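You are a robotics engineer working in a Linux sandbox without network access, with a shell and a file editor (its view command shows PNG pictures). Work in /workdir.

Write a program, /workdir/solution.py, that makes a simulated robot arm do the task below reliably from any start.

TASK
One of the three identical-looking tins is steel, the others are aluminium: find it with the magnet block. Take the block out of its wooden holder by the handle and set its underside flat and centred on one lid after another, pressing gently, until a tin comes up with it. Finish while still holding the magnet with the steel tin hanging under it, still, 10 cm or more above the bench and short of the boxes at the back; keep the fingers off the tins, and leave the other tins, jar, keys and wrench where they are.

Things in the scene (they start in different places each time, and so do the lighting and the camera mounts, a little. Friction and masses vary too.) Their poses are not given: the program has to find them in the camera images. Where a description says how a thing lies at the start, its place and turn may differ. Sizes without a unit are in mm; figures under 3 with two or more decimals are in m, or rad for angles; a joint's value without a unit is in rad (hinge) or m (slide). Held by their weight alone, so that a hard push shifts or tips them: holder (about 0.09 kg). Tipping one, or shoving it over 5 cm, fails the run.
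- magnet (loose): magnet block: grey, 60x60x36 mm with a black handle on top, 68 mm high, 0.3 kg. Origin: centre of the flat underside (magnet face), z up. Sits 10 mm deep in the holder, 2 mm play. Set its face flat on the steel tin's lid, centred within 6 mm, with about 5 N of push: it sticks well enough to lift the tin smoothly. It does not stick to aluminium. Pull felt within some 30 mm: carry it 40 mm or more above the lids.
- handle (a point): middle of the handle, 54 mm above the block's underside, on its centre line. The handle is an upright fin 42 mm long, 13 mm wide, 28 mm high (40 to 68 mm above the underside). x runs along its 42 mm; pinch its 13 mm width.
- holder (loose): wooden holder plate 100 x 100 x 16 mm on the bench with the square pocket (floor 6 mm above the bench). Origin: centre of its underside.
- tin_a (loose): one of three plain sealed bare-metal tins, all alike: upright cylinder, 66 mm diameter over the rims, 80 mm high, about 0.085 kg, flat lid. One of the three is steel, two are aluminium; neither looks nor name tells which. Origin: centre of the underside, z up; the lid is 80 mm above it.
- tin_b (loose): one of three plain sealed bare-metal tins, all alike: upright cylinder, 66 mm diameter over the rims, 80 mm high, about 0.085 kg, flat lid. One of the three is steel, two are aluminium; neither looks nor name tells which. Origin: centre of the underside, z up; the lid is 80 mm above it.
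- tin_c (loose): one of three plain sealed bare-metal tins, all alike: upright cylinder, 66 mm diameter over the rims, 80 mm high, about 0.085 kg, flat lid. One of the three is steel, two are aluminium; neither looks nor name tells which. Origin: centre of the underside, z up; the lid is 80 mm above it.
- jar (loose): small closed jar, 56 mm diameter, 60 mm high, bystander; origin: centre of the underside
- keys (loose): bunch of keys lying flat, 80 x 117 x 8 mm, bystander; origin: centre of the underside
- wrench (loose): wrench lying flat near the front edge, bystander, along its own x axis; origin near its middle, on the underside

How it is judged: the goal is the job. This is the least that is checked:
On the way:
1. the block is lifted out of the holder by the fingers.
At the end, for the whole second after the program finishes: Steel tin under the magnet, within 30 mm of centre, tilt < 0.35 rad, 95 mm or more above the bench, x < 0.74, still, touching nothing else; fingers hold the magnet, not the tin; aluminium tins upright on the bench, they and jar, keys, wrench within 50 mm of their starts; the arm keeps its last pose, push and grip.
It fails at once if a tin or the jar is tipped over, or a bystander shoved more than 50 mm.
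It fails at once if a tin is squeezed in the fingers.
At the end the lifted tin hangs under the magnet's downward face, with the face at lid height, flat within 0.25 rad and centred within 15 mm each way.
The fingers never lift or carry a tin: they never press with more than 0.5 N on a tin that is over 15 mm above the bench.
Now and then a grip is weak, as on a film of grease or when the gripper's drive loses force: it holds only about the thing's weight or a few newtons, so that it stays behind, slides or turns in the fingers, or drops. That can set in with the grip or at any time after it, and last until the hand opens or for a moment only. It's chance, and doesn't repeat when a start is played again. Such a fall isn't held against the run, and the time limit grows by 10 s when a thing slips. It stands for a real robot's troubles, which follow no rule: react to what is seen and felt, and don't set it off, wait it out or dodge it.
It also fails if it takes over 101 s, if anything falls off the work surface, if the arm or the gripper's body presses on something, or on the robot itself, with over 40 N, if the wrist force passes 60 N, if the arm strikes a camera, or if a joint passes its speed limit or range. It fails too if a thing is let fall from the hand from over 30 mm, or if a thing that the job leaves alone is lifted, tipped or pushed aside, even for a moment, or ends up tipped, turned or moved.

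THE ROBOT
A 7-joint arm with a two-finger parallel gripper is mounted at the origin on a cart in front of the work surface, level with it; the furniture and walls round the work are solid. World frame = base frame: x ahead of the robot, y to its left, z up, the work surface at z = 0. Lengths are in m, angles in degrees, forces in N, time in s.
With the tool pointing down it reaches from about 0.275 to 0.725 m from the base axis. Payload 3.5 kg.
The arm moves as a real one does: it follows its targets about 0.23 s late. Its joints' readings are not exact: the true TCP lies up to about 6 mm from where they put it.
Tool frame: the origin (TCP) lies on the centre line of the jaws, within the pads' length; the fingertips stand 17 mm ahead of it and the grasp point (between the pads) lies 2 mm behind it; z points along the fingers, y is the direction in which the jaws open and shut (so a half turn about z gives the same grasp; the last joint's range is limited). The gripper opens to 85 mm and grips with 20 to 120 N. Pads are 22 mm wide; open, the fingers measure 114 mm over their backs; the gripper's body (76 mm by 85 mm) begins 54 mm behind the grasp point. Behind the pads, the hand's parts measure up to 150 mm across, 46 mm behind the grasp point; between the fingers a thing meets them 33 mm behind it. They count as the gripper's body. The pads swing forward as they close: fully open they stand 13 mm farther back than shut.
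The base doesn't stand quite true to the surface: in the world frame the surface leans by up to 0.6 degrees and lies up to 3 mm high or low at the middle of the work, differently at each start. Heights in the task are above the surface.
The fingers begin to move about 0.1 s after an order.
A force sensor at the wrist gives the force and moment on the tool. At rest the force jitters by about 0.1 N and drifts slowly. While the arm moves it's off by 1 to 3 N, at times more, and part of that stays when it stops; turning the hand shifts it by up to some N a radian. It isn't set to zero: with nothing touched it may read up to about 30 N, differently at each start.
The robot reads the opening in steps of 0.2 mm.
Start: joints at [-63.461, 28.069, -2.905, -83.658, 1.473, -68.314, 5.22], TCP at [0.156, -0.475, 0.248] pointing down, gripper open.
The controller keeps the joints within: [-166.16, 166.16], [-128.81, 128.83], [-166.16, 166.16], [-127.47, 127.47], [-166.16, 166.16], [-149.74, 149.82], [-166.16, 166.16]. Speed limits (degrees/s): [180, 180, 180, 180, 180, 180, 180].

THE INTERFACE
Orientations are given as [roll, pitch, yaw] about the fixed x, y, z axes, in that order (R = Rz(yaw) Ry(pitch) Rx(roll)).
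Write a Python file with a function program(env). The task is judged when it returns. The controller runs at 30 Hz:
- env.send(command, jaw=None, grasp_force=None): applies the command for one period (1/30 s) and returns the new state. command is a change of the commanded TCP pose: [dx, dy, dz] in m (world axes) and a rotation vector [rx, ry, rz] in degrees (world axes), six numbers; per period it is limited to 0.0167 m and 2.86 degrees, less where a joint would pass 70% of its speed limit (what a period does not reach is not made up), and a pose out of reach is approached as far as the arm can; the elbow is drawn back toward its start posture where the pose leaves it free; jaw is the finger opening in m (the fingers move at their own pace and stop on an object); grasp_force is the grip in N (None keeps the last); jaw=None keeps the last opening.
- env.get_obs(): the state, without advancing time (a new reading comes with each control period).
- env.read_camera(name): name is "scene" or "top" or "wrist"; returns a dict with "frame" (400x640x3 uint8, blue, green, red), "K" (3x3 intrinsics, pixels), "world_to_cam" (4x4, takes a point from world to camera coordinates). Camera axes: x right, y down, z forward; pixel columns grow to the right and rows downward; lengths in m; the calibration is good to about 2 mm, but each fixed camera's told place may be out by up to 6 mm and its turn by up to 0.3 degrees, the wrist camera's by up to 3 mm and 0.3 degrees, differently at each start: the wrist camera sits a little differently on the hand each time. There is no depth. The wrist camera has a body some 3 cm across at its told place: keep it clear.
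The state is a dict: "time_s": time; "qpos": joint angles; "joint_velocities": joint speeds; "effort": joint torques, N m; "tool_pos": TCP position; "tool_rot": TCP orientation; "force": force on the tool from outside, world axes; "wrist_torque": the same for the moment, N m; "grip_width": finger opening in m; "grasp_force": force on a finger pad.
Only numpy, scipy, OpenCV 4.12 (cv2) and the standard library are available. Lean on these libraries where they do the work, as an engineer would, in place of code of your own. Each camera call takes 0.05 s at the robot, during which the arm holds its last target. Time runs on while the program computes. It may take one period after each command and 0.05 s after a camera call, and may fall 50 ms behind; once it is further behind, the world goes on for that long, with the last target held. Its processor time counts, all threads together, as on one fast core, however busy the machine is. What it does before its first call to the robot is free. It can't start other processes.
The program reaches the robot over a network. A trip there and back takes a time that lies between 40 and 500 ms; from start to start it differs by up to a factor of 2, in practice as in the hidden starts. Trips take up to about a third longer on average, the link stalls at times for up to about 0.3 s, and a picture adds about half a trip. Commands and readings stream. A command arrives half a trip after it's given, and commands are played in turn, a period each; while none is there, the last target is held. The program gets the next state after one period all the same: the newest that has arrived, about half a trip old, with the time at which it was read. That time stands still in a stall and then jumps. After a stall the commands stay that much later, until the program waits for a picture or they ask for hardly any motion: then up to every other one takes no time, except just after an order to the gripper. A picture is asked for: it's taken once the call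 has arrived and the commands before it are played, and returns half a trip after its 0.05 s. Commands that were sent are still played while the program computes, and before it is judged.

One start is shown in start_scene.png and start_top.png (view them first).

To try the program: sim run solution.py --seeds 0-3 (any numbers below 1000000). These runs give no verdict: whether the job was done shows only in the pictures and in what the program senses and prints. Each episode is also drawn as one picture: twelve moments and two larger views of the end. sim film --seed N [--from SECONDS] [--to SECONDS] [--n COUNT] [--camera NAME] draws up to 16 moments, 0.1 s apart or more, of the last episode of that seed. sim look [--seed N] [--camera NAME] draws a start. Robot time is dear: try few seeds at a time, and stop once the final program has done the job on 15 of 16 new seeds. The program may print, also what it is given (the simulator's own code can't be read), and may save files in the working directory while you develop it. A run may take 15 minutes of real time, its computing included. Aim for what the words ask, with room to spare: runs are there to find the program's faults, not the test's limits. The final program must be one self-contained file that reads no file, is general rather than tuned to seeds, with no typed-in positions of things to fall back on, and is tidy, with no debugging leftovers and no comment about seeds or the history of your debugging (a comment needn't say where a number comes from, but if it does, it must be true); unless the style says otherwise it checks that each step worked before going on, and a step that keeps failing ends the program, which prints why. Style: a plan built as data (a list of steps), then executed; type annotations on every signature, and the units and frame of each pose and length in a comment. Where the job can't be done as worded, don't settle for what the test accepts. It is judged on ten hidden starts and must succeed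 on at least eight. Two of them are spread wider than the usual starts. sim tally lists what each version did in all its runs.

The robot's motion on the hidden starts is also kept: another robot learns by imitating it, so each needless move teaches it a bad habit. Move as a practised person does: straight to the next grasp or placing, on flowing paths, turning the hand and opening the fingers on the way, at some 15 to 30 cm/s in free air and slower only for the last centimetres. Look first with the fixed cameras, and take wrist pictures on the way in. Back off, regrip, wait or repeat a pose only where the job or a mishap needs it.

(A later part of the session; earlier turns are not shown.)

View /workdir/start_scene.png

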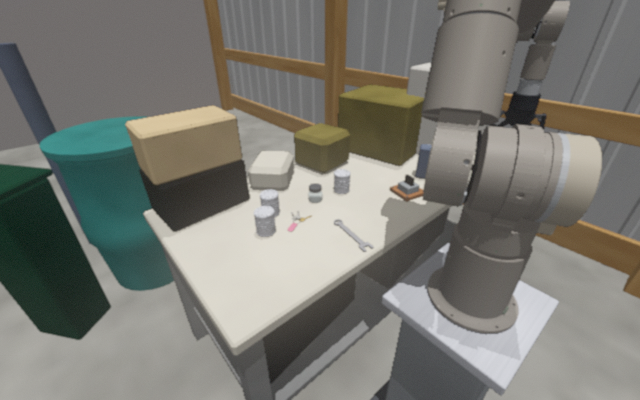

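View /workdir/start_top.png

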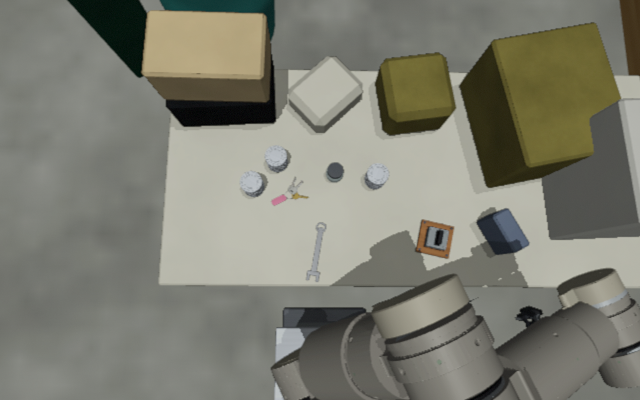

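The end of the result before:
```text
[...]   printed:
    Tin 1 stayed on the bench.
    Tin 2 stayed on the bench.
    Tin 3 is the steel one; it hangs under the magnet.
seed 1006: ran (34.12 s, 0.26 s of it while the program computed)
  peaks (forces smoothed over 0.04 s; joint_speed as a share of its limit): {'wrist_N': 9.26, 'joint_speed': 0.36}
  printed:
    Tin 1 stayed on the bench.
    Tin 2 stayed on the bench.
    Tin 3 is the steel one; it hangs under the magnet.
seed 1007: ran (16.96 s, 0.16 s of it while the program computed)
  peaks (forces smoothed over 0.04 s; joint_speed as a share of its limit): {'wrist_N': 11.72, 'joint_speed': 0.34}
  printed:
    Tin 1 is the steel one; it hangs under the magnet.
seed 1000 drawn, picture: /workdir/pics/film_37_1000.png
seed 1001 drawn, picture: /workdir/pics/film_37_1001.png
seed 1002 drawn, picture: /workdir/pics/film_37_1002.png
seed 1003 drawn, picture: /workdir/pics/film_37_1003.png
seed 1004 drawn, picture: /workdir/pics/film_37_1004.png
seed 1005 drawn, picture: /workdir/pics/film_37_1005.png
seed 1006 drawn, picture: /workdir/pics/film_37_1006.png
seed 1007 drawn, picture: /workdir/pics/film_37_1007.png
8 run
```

```bash
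cd /workdir; cat > sheet.py <<'E'
import cv2,numpy as np,sys
rows=[]
for f in sys.argv[1:]:
    I=cv2.imread(f);z=lambda a:cv2.resize(a,(420,300),interpolation=cv2.INTER_CUBIC)
    r=np.hstack([z(I[35:155,60:228]),z(I[485:605,960:1128]),cv2.resize(I[675:,:600],(400,300)),cv2.resize(I[720:1050,680:1160],(436,300))]);cv2.putText(r,f[-8:-4],(5,25),0,.8,(0,0,255),2);rows.append(r)
cv2.imwrite('m.png',np.vstack(rows))
E
python3 sheet.py pics/film_37_100[0-7].png
```

View /workdir/m.png

View /workdir/pics/film_37_1000.png

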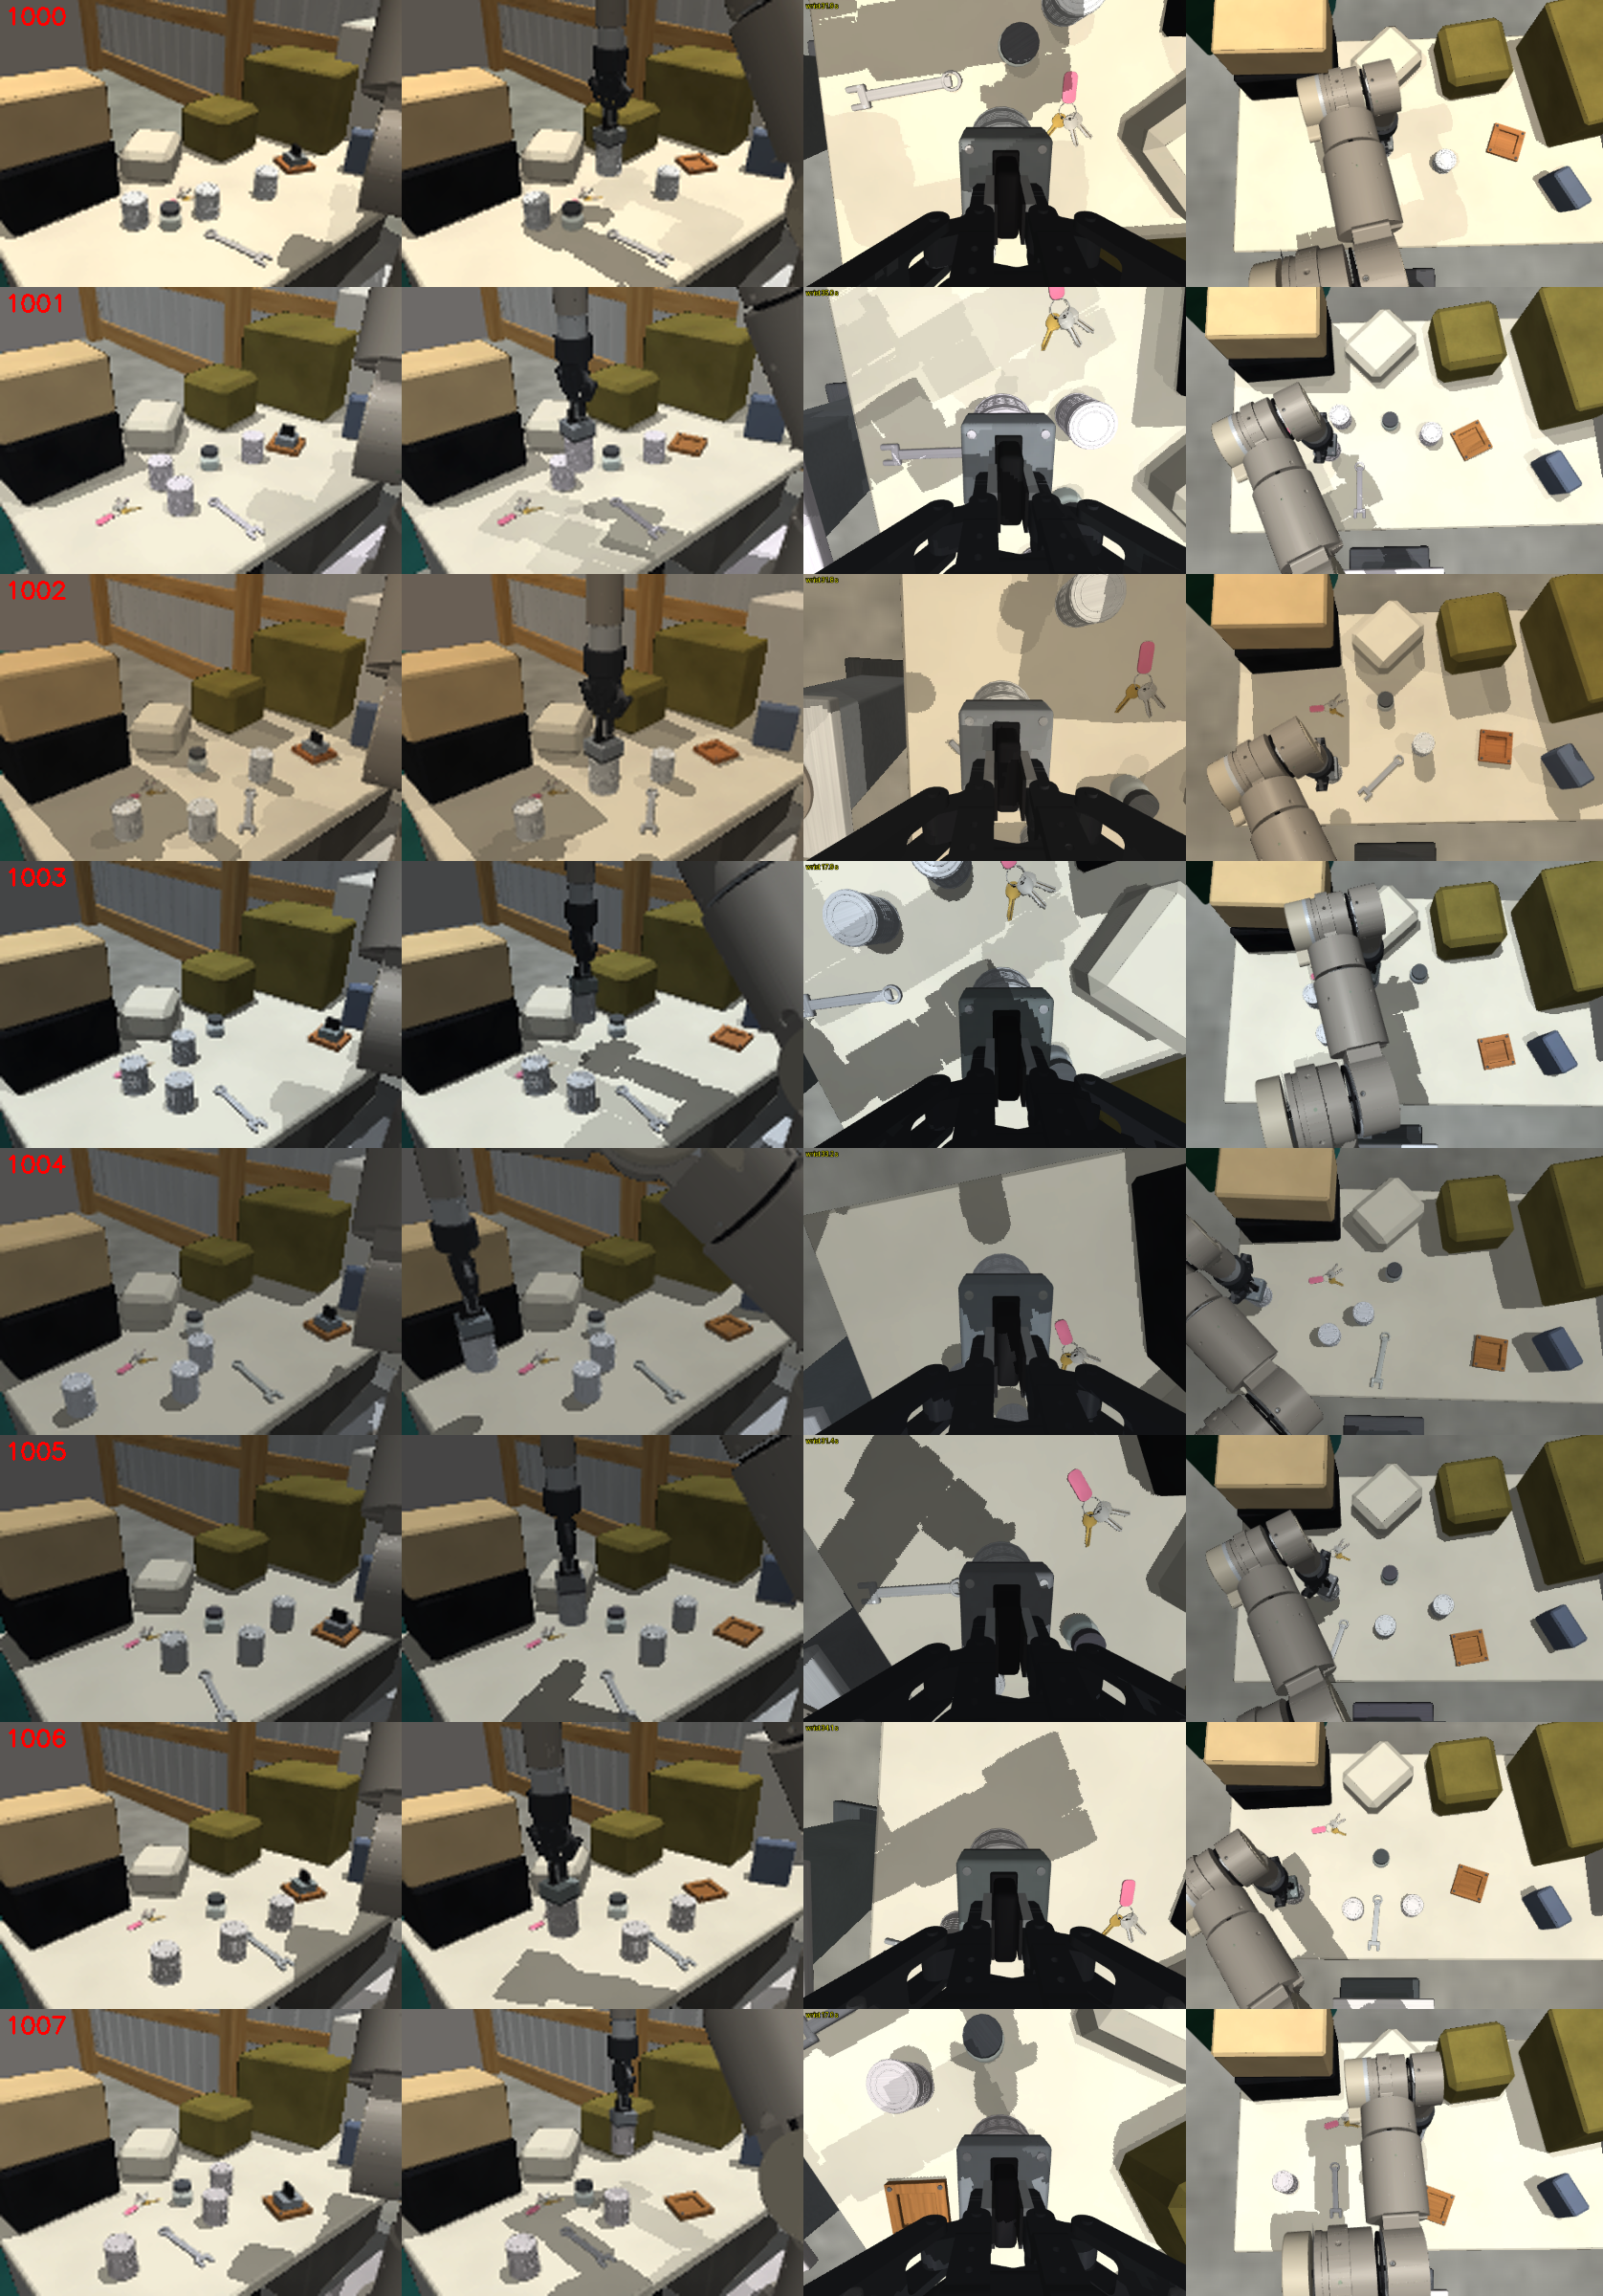

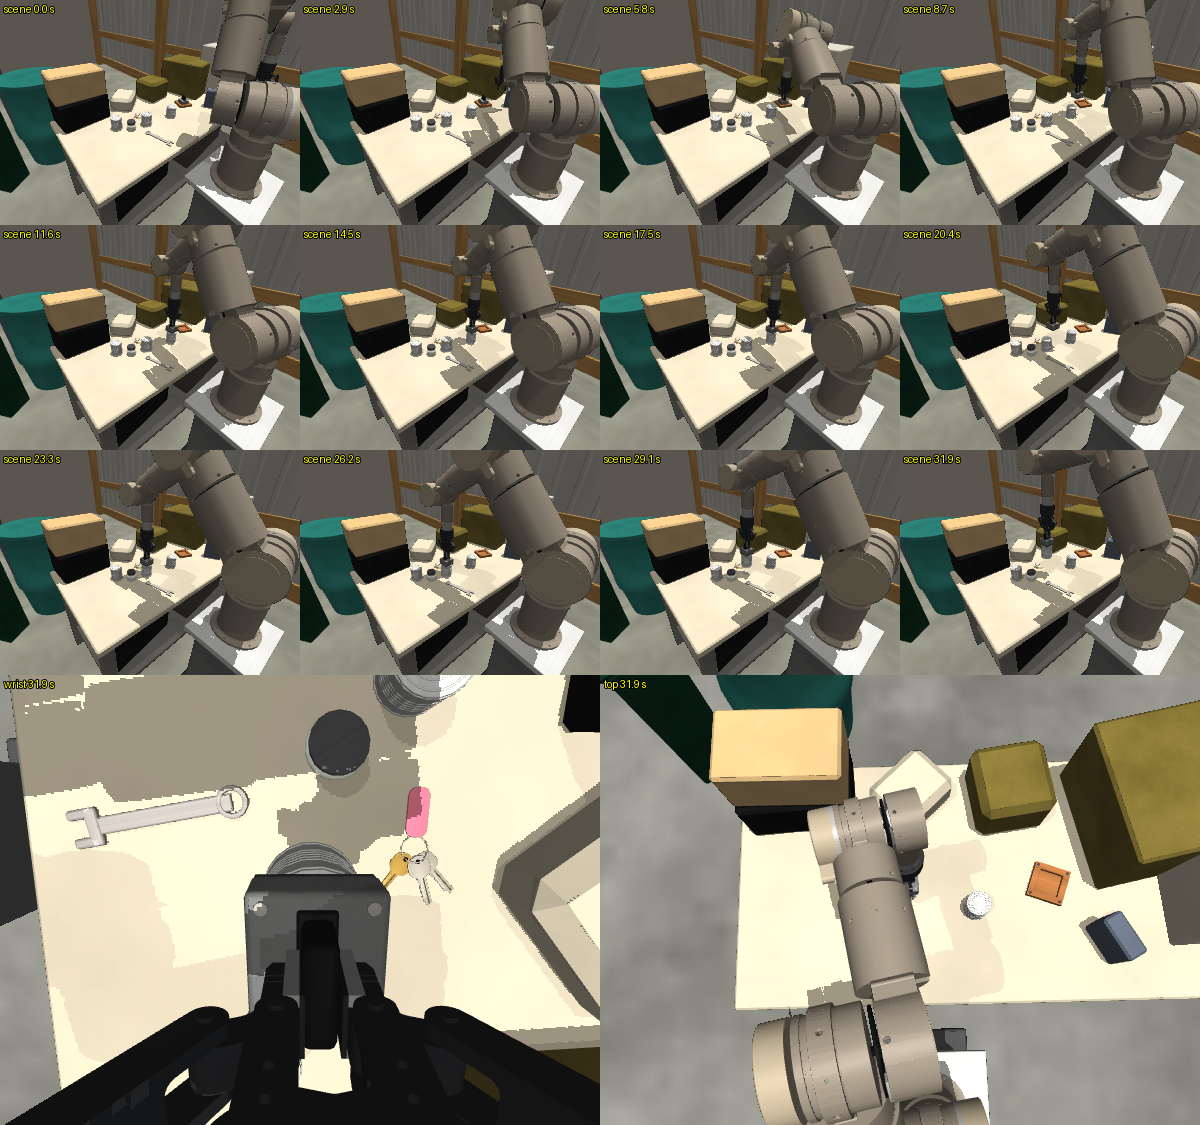

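```bash
cd /workdir; sim run solution.py --seeds 1008-1015 | tee out.txt | grep -v drawn; python3 sheet.py $(grep drawn out.txt | awk '{print $NF}')
```

View /workdir/m.png

```text
seed 1008: ran (16.59 s, 0.24 s of it while the program computed)
  peaks (forces smoothed over 0.04 s; joint_speed as a share of its limit): {'wrist_N': 10.1, 'joint_speed': 0.32}
  printed:
    Tin 1 is the steel one; it hangs under the magnet.
seed 1009: ran (21.62 s, 0.94 s of it while the program computed)
  peaks (forces smoothed over 0.04 s; joint_speed as a share of its limit): {'wrist_N': 8.94, 'joint_speed': 0.34}
  printed:
    approach_lid: the block left the fingers; looking for the block.
    Tin 1 is the steel one; it hangs under the magnet.
seed 1010: ran (16.35 s, 0.22 s of it while the program computed)
  peaks (forces smoothed over 0.04 s; joint_speed as a share of its limit): {'wrist_N': 10.25, 'joint_speed': 0.32}
  printed:
    Tin 1 is the steel one; it hangs under the magnet.
seed 1011: ran (33.32 s, 0.28 s of it while the program computed)
  peaks (forces smoothed over 0.04 s; joint_speed as a share of its limit): {'wrist_N': 9.09, 'joint_speed': 0.36}
  printed:
    Tin 1 stayed on the bench.
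    Tin 2 stayed on the bench.
    Tin 3 is the steel one; it hangs under the magnet.
seed 1012: ran (32.6 s, 0.28 s of it while the program computed)
  peaks (forces smoothed over 0.04 s; joint_speed as a share of its limit): {'wrist_N': 7.24, 'joint_speed': 0.35}
  printed:
    Tin 1 stayed on the bench.
    Tin 2 is the steel one; it hangs under the magnet.
seed 1013: ran (30.35 s, 0.37 s of it while the program computed)
  peaks (forces smoothed over 0.04 s; joint_speed as a share of its limit): {'wrist_N': 6.07, 'joint_speed': 0.35}
  printed:
    Tin 1 stayed on the bench.
    Tin 2 stayed on the bench.
    Tin 3 is the steel one; it hangs under the magnet.
seed 1014: ran (28.87 s, 0.33 s of it while the program computed)
  peaks (forces smoothed over 0.04 s; joint_speed as a share of its limit): {'wrist_N': 7.93, 'joint_speed': 0.34}
  printed:
    Tin 1 stayed on the bench.
    Tin 2 is the steel one; it hangs under the magnet.
seed 1015: ran (38.49 s, 1.27 s of it while the program computed)
  peaks (forces smoothed over 0.04 s; joint_speed as a share of its limit): {'wrist_N': 8.87, 'joint_speed': 0.34}
  printed:
    approach_lid: the block left the fingers; looking for the block.
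    Tin 1 stayed on the bench.
    Tin 2 stayed on the bench.
    Tin 3 is the steel one; it hangs under the magnet.
8 run
```

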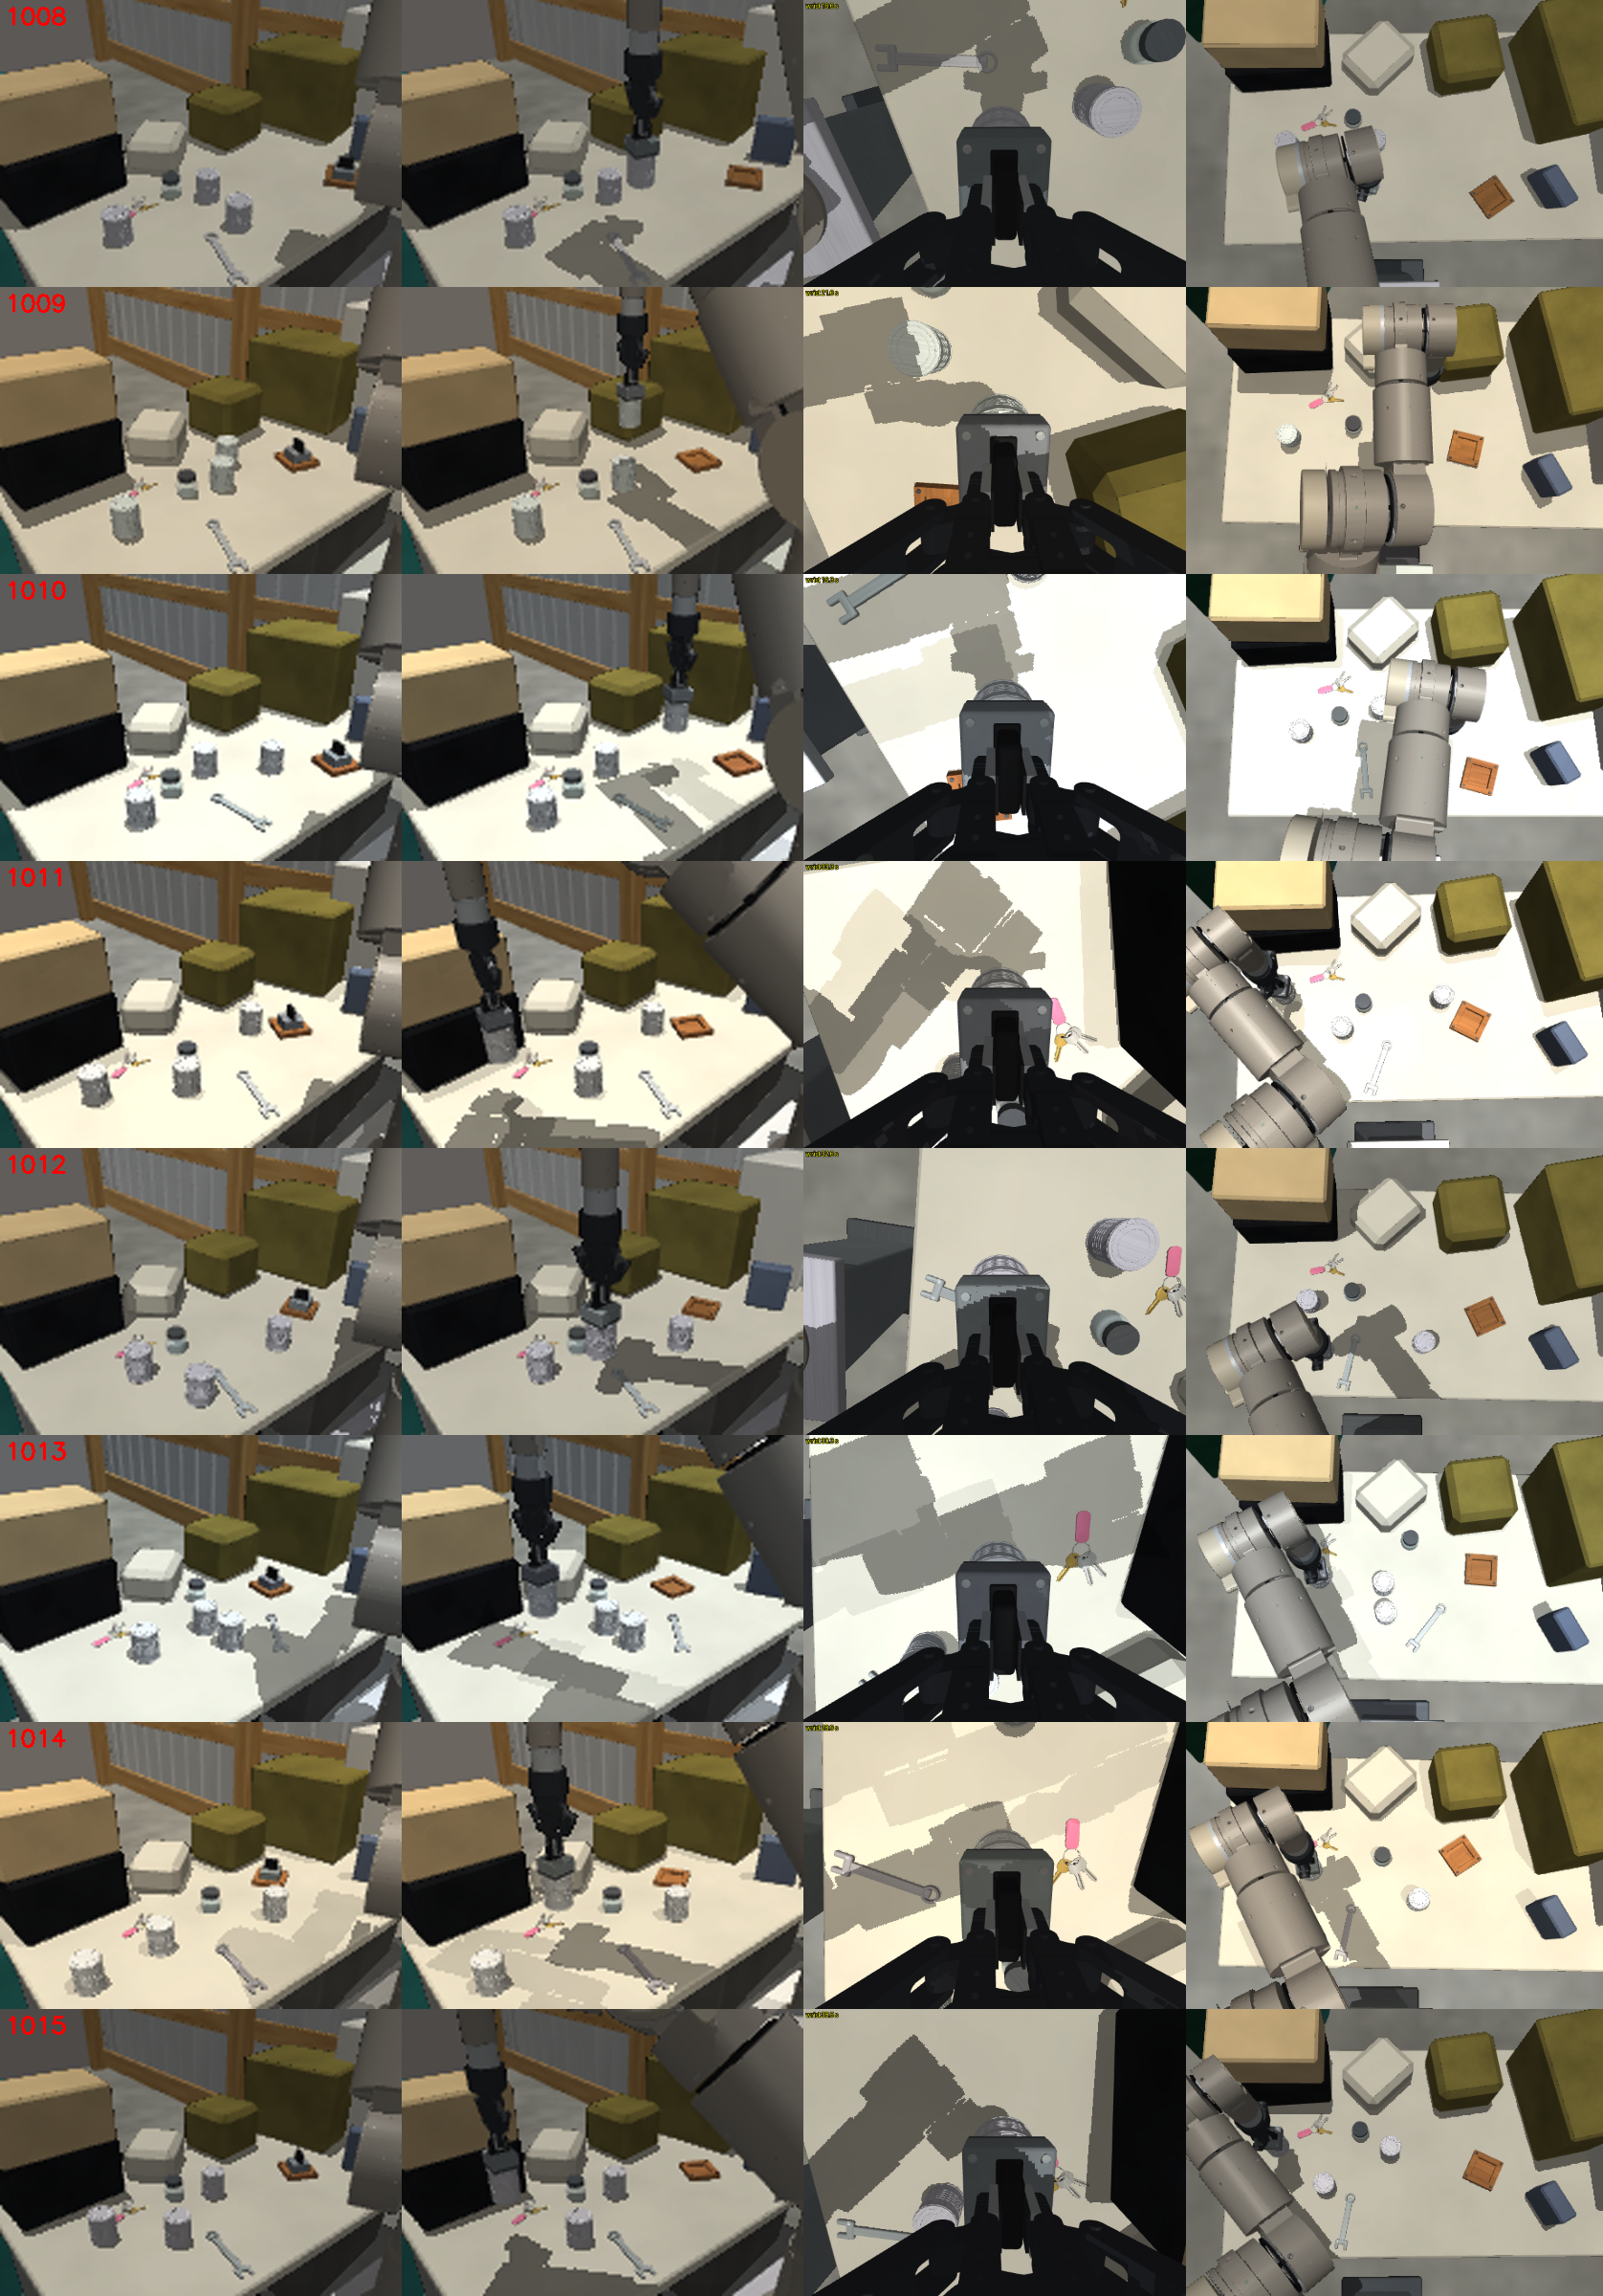

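```bash
cd /workdir; cp $(sim film --seed 1009 --from 4.5 --to 12 --n 12 --camera wrist | awk '{print $NF}' | tail -1) a.png; cp $(sim film --seed 1015 --from 4.5 --to 12 --n 12 --camera wrist | awk '{print $NF}'| tail -1) b.png; python3 -c "
import cv2,numpy as np
cv2.imwrite('m.png',np.vstack([cv2.imread('a.png'),cv2.imread('b.png')]))"; grep -nE 'DEV|seed|open\(|pickle|env\.mark' solution.py; sed -n '/^def survey/,$p' solution.py; sim tally | tail -8
```

View /workdir/m.png

```text
def survey(job: Job, tin: int) -> None:
    """Maps the holder and the tins, and puts the tins in the order that makes the shortest search."""
    top = job.arm.picture("top")
    job.block = facing(find_holder(top), 0.0)

    def length(lids: Sequence[Array]) -> float:
        """Length (m) of the way from the holder over these lids, each leg weighted by how likely it is needed."""
        legs = np.diff([pose[:2, 3] for pose in (job.block, *lids)], axis=0)
        return float(np.linalg.norm(legs, axis=1) @ [1, 2 / 3, 1 / 3])

    job.lids = list(min(itertools.permutations(find_tins(top, job.block)), key=length))
    ahead = np.mean(job.lids, axis=0)[:2, 3] - job.block[:2, 3]
    # The wrist camera leads the way, and keeps off the side of the hand that faces the boxes.
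    job.yaw = float(np.clip(np.arctan2(ahead[1], ahead[0]), np.radians(65), np.radians(100)))


def approach_block(job: Job, tin: int) -> None:
    """Moves over the block, setting the fingers on the way, and measures it with the wrist camera."""
    job.arm.glide((job.block @ GRASP @ HANDLE_VIEW, FAST), jaw=JAW_OPEN)
    view, hand = job.arm.look()
    in_holder = not job.levels
    tilt = 0.002 if in_holder else 0.05  # rad
    changes = grid((0.027, 0.0015), (0.027, 0.0015), (0.008, 0.008), FIXED, FIXED, (0.08, 0.08))
    block, support = view.locate(job.block, block_outline, changes, [0.01, 0.01, 0.01, tilt, tilt, 0.1])
    if support < (SEEN if in_holder else SURE):
        raise BlockLost("the block is not where it was expected")
    job.block = levelled(block)
    if in_holder:
        job.levels.append(np.r_[block[:2, 3], block[2, 3] + TIN_HEIGHT - POCKET_FLOOR, 0.001])
        job.jaw_centre = find_jaw_centre(view, hand, job.arm.state["grip_width"])


def grasp_block(job: Job, tin: int) -> None:
    """Lowers the fingers round the handle and grips it."""
    grasp = grasp_pose(job)
    legs = [(grasp @ rigid([0, 0, 0.045]), BRISK), (grasp @ rigid([0, 0, 0.015]), BRISK), (grasp, SLOW)]
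    if not job.arm.glide(*legs, guarded=True):
        raise BlockLost("the fingers came down on something")
    close_on_handle(job)


def approach_lid(job: Job, tin: int) -> list[Step] | None:
    """Carries the block, clear of all lids, to just short of a tin and measures the lid from there."""
    job.lids[tin][2, 3] = lid_height(job, job.lids[tin])[0]
    arm, goal = job.arm, seat(job, tin, CARRY, LID_VIEW_BACK)
    rise = goal[2, 3] - arm.target[2, 3]
    climb = []
    if rise > 0.03:  # straight out of the pocket, then turning on the way up
        turn = rigid([0, 0, 0], [0, 0, np.clip(heading(goal) - heading(arm.target), -0.5, 0.5)])
        climb = [(raised(arm.target, 0.025), 1.4 * SLOW), (raised(arm.target, rise - 0.004) @ turn, FAST)]
    arm.glide(*climb, (goal, FAST))
    lid, support = find_lid(look_past_block(job)[0], job.lids[tin])
    if support < SEEN:
        print(f"The lid of tin {tin + 1} cannot be made out: trying the others first.")
        return search(tin + 1)
    job.lids[tin][:2, 3] = lid[:2, 3]  # its size in the picture tells its height less well than job.levels do
    return None


def press_lid(job: Job, tin: int) -> None:
    """Sets the magnet face on the lid, presses with about PUSH, and takes a picture of it seated."""
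    arm, seated = job.arm, seat(job, tin)
    height = arm.target[2, 3] - seated[2, 3]
    doubt = 0.0008 + 1.7 * lid_height(job, job.lids[tin])[1]  # m by which the lid may be higher than expected
    legs = [(seat(job, tin, over), BRISK) for over in (max(height - 0.02, PULL_CLEAR), 0.02) if over < height]
    arm.glide(*legs, (seat(job, tin, doubt), SLOW), guarded=True)
    floor = seated[2, 3] - CREEP_PAST
    while arm.target[2, 3] > floor:
        free = arm.feel_down(floor)
        view, block = look_past_block(job)
        if arm.peak - free > FIRM:
            job.lids[tin][2, 3], job.pressed = block[2, 3], (view, block)
            job.levels.append(np.r_[block[:3, 3], 0.002 if job.slipping else 0.0004])
            return
    raise StepFailed("no lid was felt under the magnet")


def renew_weak_grip(job: Job, tin: int) -> None:
    """If the block has been slipping, grips afresh at the middle of the handle while the lid bears it."""
    if not job.slipping:
        return
    print("The grip is weak: renewing it while the lid bears the block.")
    block = job.arm.hand @ job.held
    job.block = rigid(block[:3, 3], [0, 0, heading(block)])
    job.arm.release(JAW_EASED)
    job.arm.glide((grasp_pose(job), SLOW))
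    close_on_handle(job)
    job.pressed = look_past_block(job)


def lift_and_look(job: Job, tin: int) -> list[Step] | None:
    """Lifts the block straight up; only a tin plainly seen to stay behind lets the search go on."""
    start = job.arm.target
    job.arm.glide((raised(start, 0.006), SLOW), (raised(start, TEST_LIFT), BRISK))
    view, block = look_past_block(job)
    if job.slipping:
        return set_down_again(tin)
    alike, base = likeness(*job.pressed, view, block), base_on_bench(view, job.lids[tin], block)
    if alike > ALIKE and alike > base + 0.35:
        return [Step(hold_up, tin)]
    if base > BASE_SEEN and base > alike:
        print(f"Tin {tin + 1} stayed on the bench.")
        return None
    return [Step(look_for_lid, tin)]


def look_for_lid(job: Job, tin: int) -> list[Step]:
    """Settles a doubtful lift: rises clear of all tins and draws back until the tin's place is in full view."""
    rise = max(seat(job, tin, FINAL_LIFT - 0.02)[2, 3] - job.arm.target[2, 3], 0.0)
    job.arm.glide((raised(job.arm.target, rise), BRISK), (seat(job, tin, FINAL_LIFT, LID_VIEW_BACK), BRISK))
    view, block = look_past_block(job)
    if find_lid(view.without(block, tin_hull(0.004)), job.lids[tin])[1] > SEEN:
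        print(f"Tin {tin + 1} stayed on the bench.")
        return search(tin + 1)
    shifts = grid((0.015, 0.001), (0.015, 0.001), FIXED, FIXED, FIXED, FIXED)
    if view.locate(levelled(block), tin_outline, shifts, [0.005, 0.005, 0.001, LEVEL, LEVEL, LEVEL])[1] < SEEN:
        raise StepFailed("the tin is seen neither on the bench nor under the magnet")
    job.pressed = view, block
    return [Step(hold_up, tin)]


def hold_up(job: Job, tin: int) -> list[Step]:
    """Raises the tin to its final height and checks that it hangs there in a steady grip."""
    arm = job.arm
    rise = seat(job, tin, FINAL_LIFT)[2, 3] - arm.target[2, 3]
    top = raised(arm.target, rise)
    inward = min(1.0, FINAL_REACH / np.hypot(*top[:2, 3]))
    clear = raised(arm.target, max(rise - 0.02, 0.0))
    arm.glide((clear, BRISK), (moved_to(top, top[:3, 3] * [inward, inward, 1]), BRISK))
    view, block = look_past_block(job)
    if job.slipping:
        return set_down_again(tin)
    if likeness(*job.pressed, view, block) < ALIKE:
        return [Step(look_for_lid, tin)]
    arm.rest()
    print(f"Tin {tin + 1} is the steel one; it hangs under the magnet.")
    return []


def find_block(job: Job, tin: int) -> None:
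    """Opens the fingers, looks down from where the block was lost, and finds it on the bench or on a lid."""
    arm = job.arm
    farther = 0.04 * job.misses  # m back and up, for a wider view each time
    above = rigid([*job.block[:2, 3], SEARCH_HEIGHT + farther], [0, 0, heading(arm.target)])
    above = above @ rigid([-0.03 - farther, 0, 0])
    rise = SEARCH_HEIGHT - 0.03 - arm.target[2, 3]
    if rise > 0 and arm.state["grip_width"] > HANDLE_GRIPPED[0]:
        arm.release(JAW_OPEN)
    arm.glide((raised(arm.target, max(rise, 0.0)), BRISK), (above, BRISK), jaw=JAW_OPEN)
    block, support = find_loose_block(*arm.look())
    job.misses = job.misses + 1 if support < SURE else 0
    if job.misses:
        raise StepFailed("the block is not standing anywhere under the hand")
    job.block = facing(levelled(block), heading(arm.target))


def test_tin_beneath(job: Job, tin: int) -> list[Step] | None:
    """A block that was taken up again from a lid may have the steel tin on it, so that tin is tested first."""
    if job.block[2, 3] < TIN_HEIGHT / 2:
        return None
    distances = [np.linalg.norm(lid[:2, 3] - job.block[:2, 3]) for lid in job.lids]
    under = int(np.argmin(distances))
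    if distances[under] > 0.005:
        return [Step(look_for_lid, under)]
    job.pressed = look_past_block(job)
    return [Step(lift_and_look, under)] + search(tin + (under == tin))


def search_again(job: Job, tin: int) -> list[Step]:
    """Goes round once more when no tin came up."""
    print("None of the tins came up with the magnet.")
    return search(tin)


# -------------------------------------------------------------------------------------------------- plan

def trial(tin: int) -> list[Step]:
    """The steps that test one tin."""
    return [Step(action, tin) for action in (approach_lid, press_lid, renew_weak_grip, lift_and_look)]


def search(first: int) -> list[Step]:
    """The steps that test the three tins in turn, starting with index `first`."""
    return [step for tin in range(first, first + 3) for step in trial(tin % 3)] + [Step(search_again, first % 3)]


def set_down_again(tin: int) -> list[Step]:
    """The steps that put a slipping block back on this tin for a new grip, and then go on."""
    return trial(tin)[1:] + search(tin + 1)


def recovery(tin: int) -> list[Step]:
    """The steps that take up a lost block and go on with the search at this tin."""
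    return [Step(action, tin) for action in (find_block, approach_block, grasp_block, test_tin_beneath)] + search(tin)


def program(env: Any) -> None:
    """Builds the plan and runs it, putting in recovery steps where a check fails."""
    job = Job(Arm(env))
    plan = [Step(survey), Step(approach_block), Step(grasp_block)] + search(0)
    runs: Counter[Step] = Counter()
    trouble = "no tin came up and stayed in a steady grip"
    while plan:
        step, *plan = plan
        runs[step] += 1
        if runs[step] > TRIES:
            print(f"Stopping after {TRIES} tries of {step.action.__name__}: {trouble}.")
            return
        try:
            replacement = step.action(job, step.tin)
            plan = plan if replacement is None else replacement
        except BlockLost as failure:
            trouble = str(failure)
            print(f"{step.action.__name__}: {trouble}; looking for the block.")
            job.block = job.arm.hand
            plan = recovery(step.tin)
        except StepFailed as failure:
            trouble = str(failure)
            print(f"{step.action.__name__}: {trouble}.")
            plan = [step] + plan
version 10, f_e.py: 1 runs, on seeds 6; peak wrist force 11 N, highest fall 40 mm, largest shift of a thing to be left alone 0 mm
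version 11, f_f.py: 2 runs, on seeds 9,13; peak wrist force 12 N, highest fall 103 mm, largest shift of a thing to be left alone 2 mm
version 12, f_g.py: 1 runs, on seeds 15; peak wrist force 11 N, highest fall 0 mm, largest shift of a thing to be left alone 0 mm
version 13, dev.py: 6 runs, on seeds 100-105; peak wrist force 10 N, highest fall 0 mm, largest shift of a thing to be left alone 0 mm
version 14, f_r.py: 1 runs, on seeds 31; peak wrist force 9 N, highest fall 0 mm, largest shift of a thing to be left alone 0 mm
version 15, f_c.py: 1 runs, on seeds 24; peak wrist force 15 N, highest fall 0 mm, largest shift of a thing to be left alone 0 mm
version 16, f_b.py: 1 runs, on seeds 12; peak wrist force 12 N, highest fall 90 mm, largest shift of a thing to be left alone 0 mm
version 17, solution.py as it stands: 16 runs, on seeds 1000-1015; peak wrist force 12 N, highest fall 1 mm, largest shift of a thing to be left alone 0 mm
```

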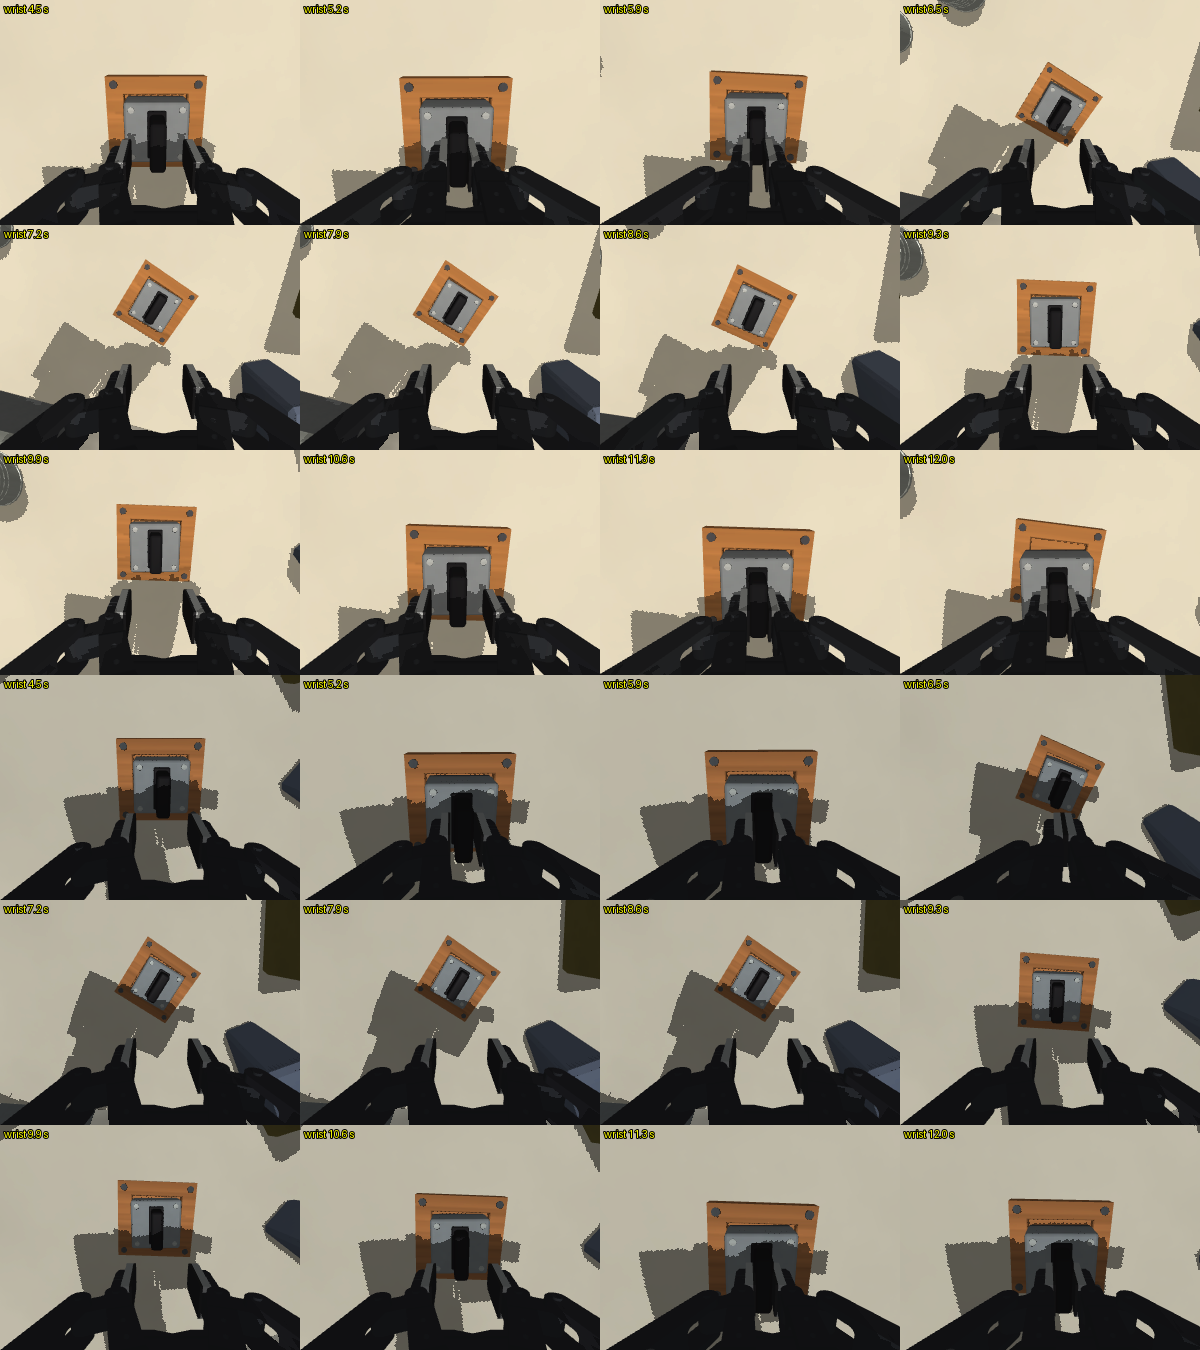

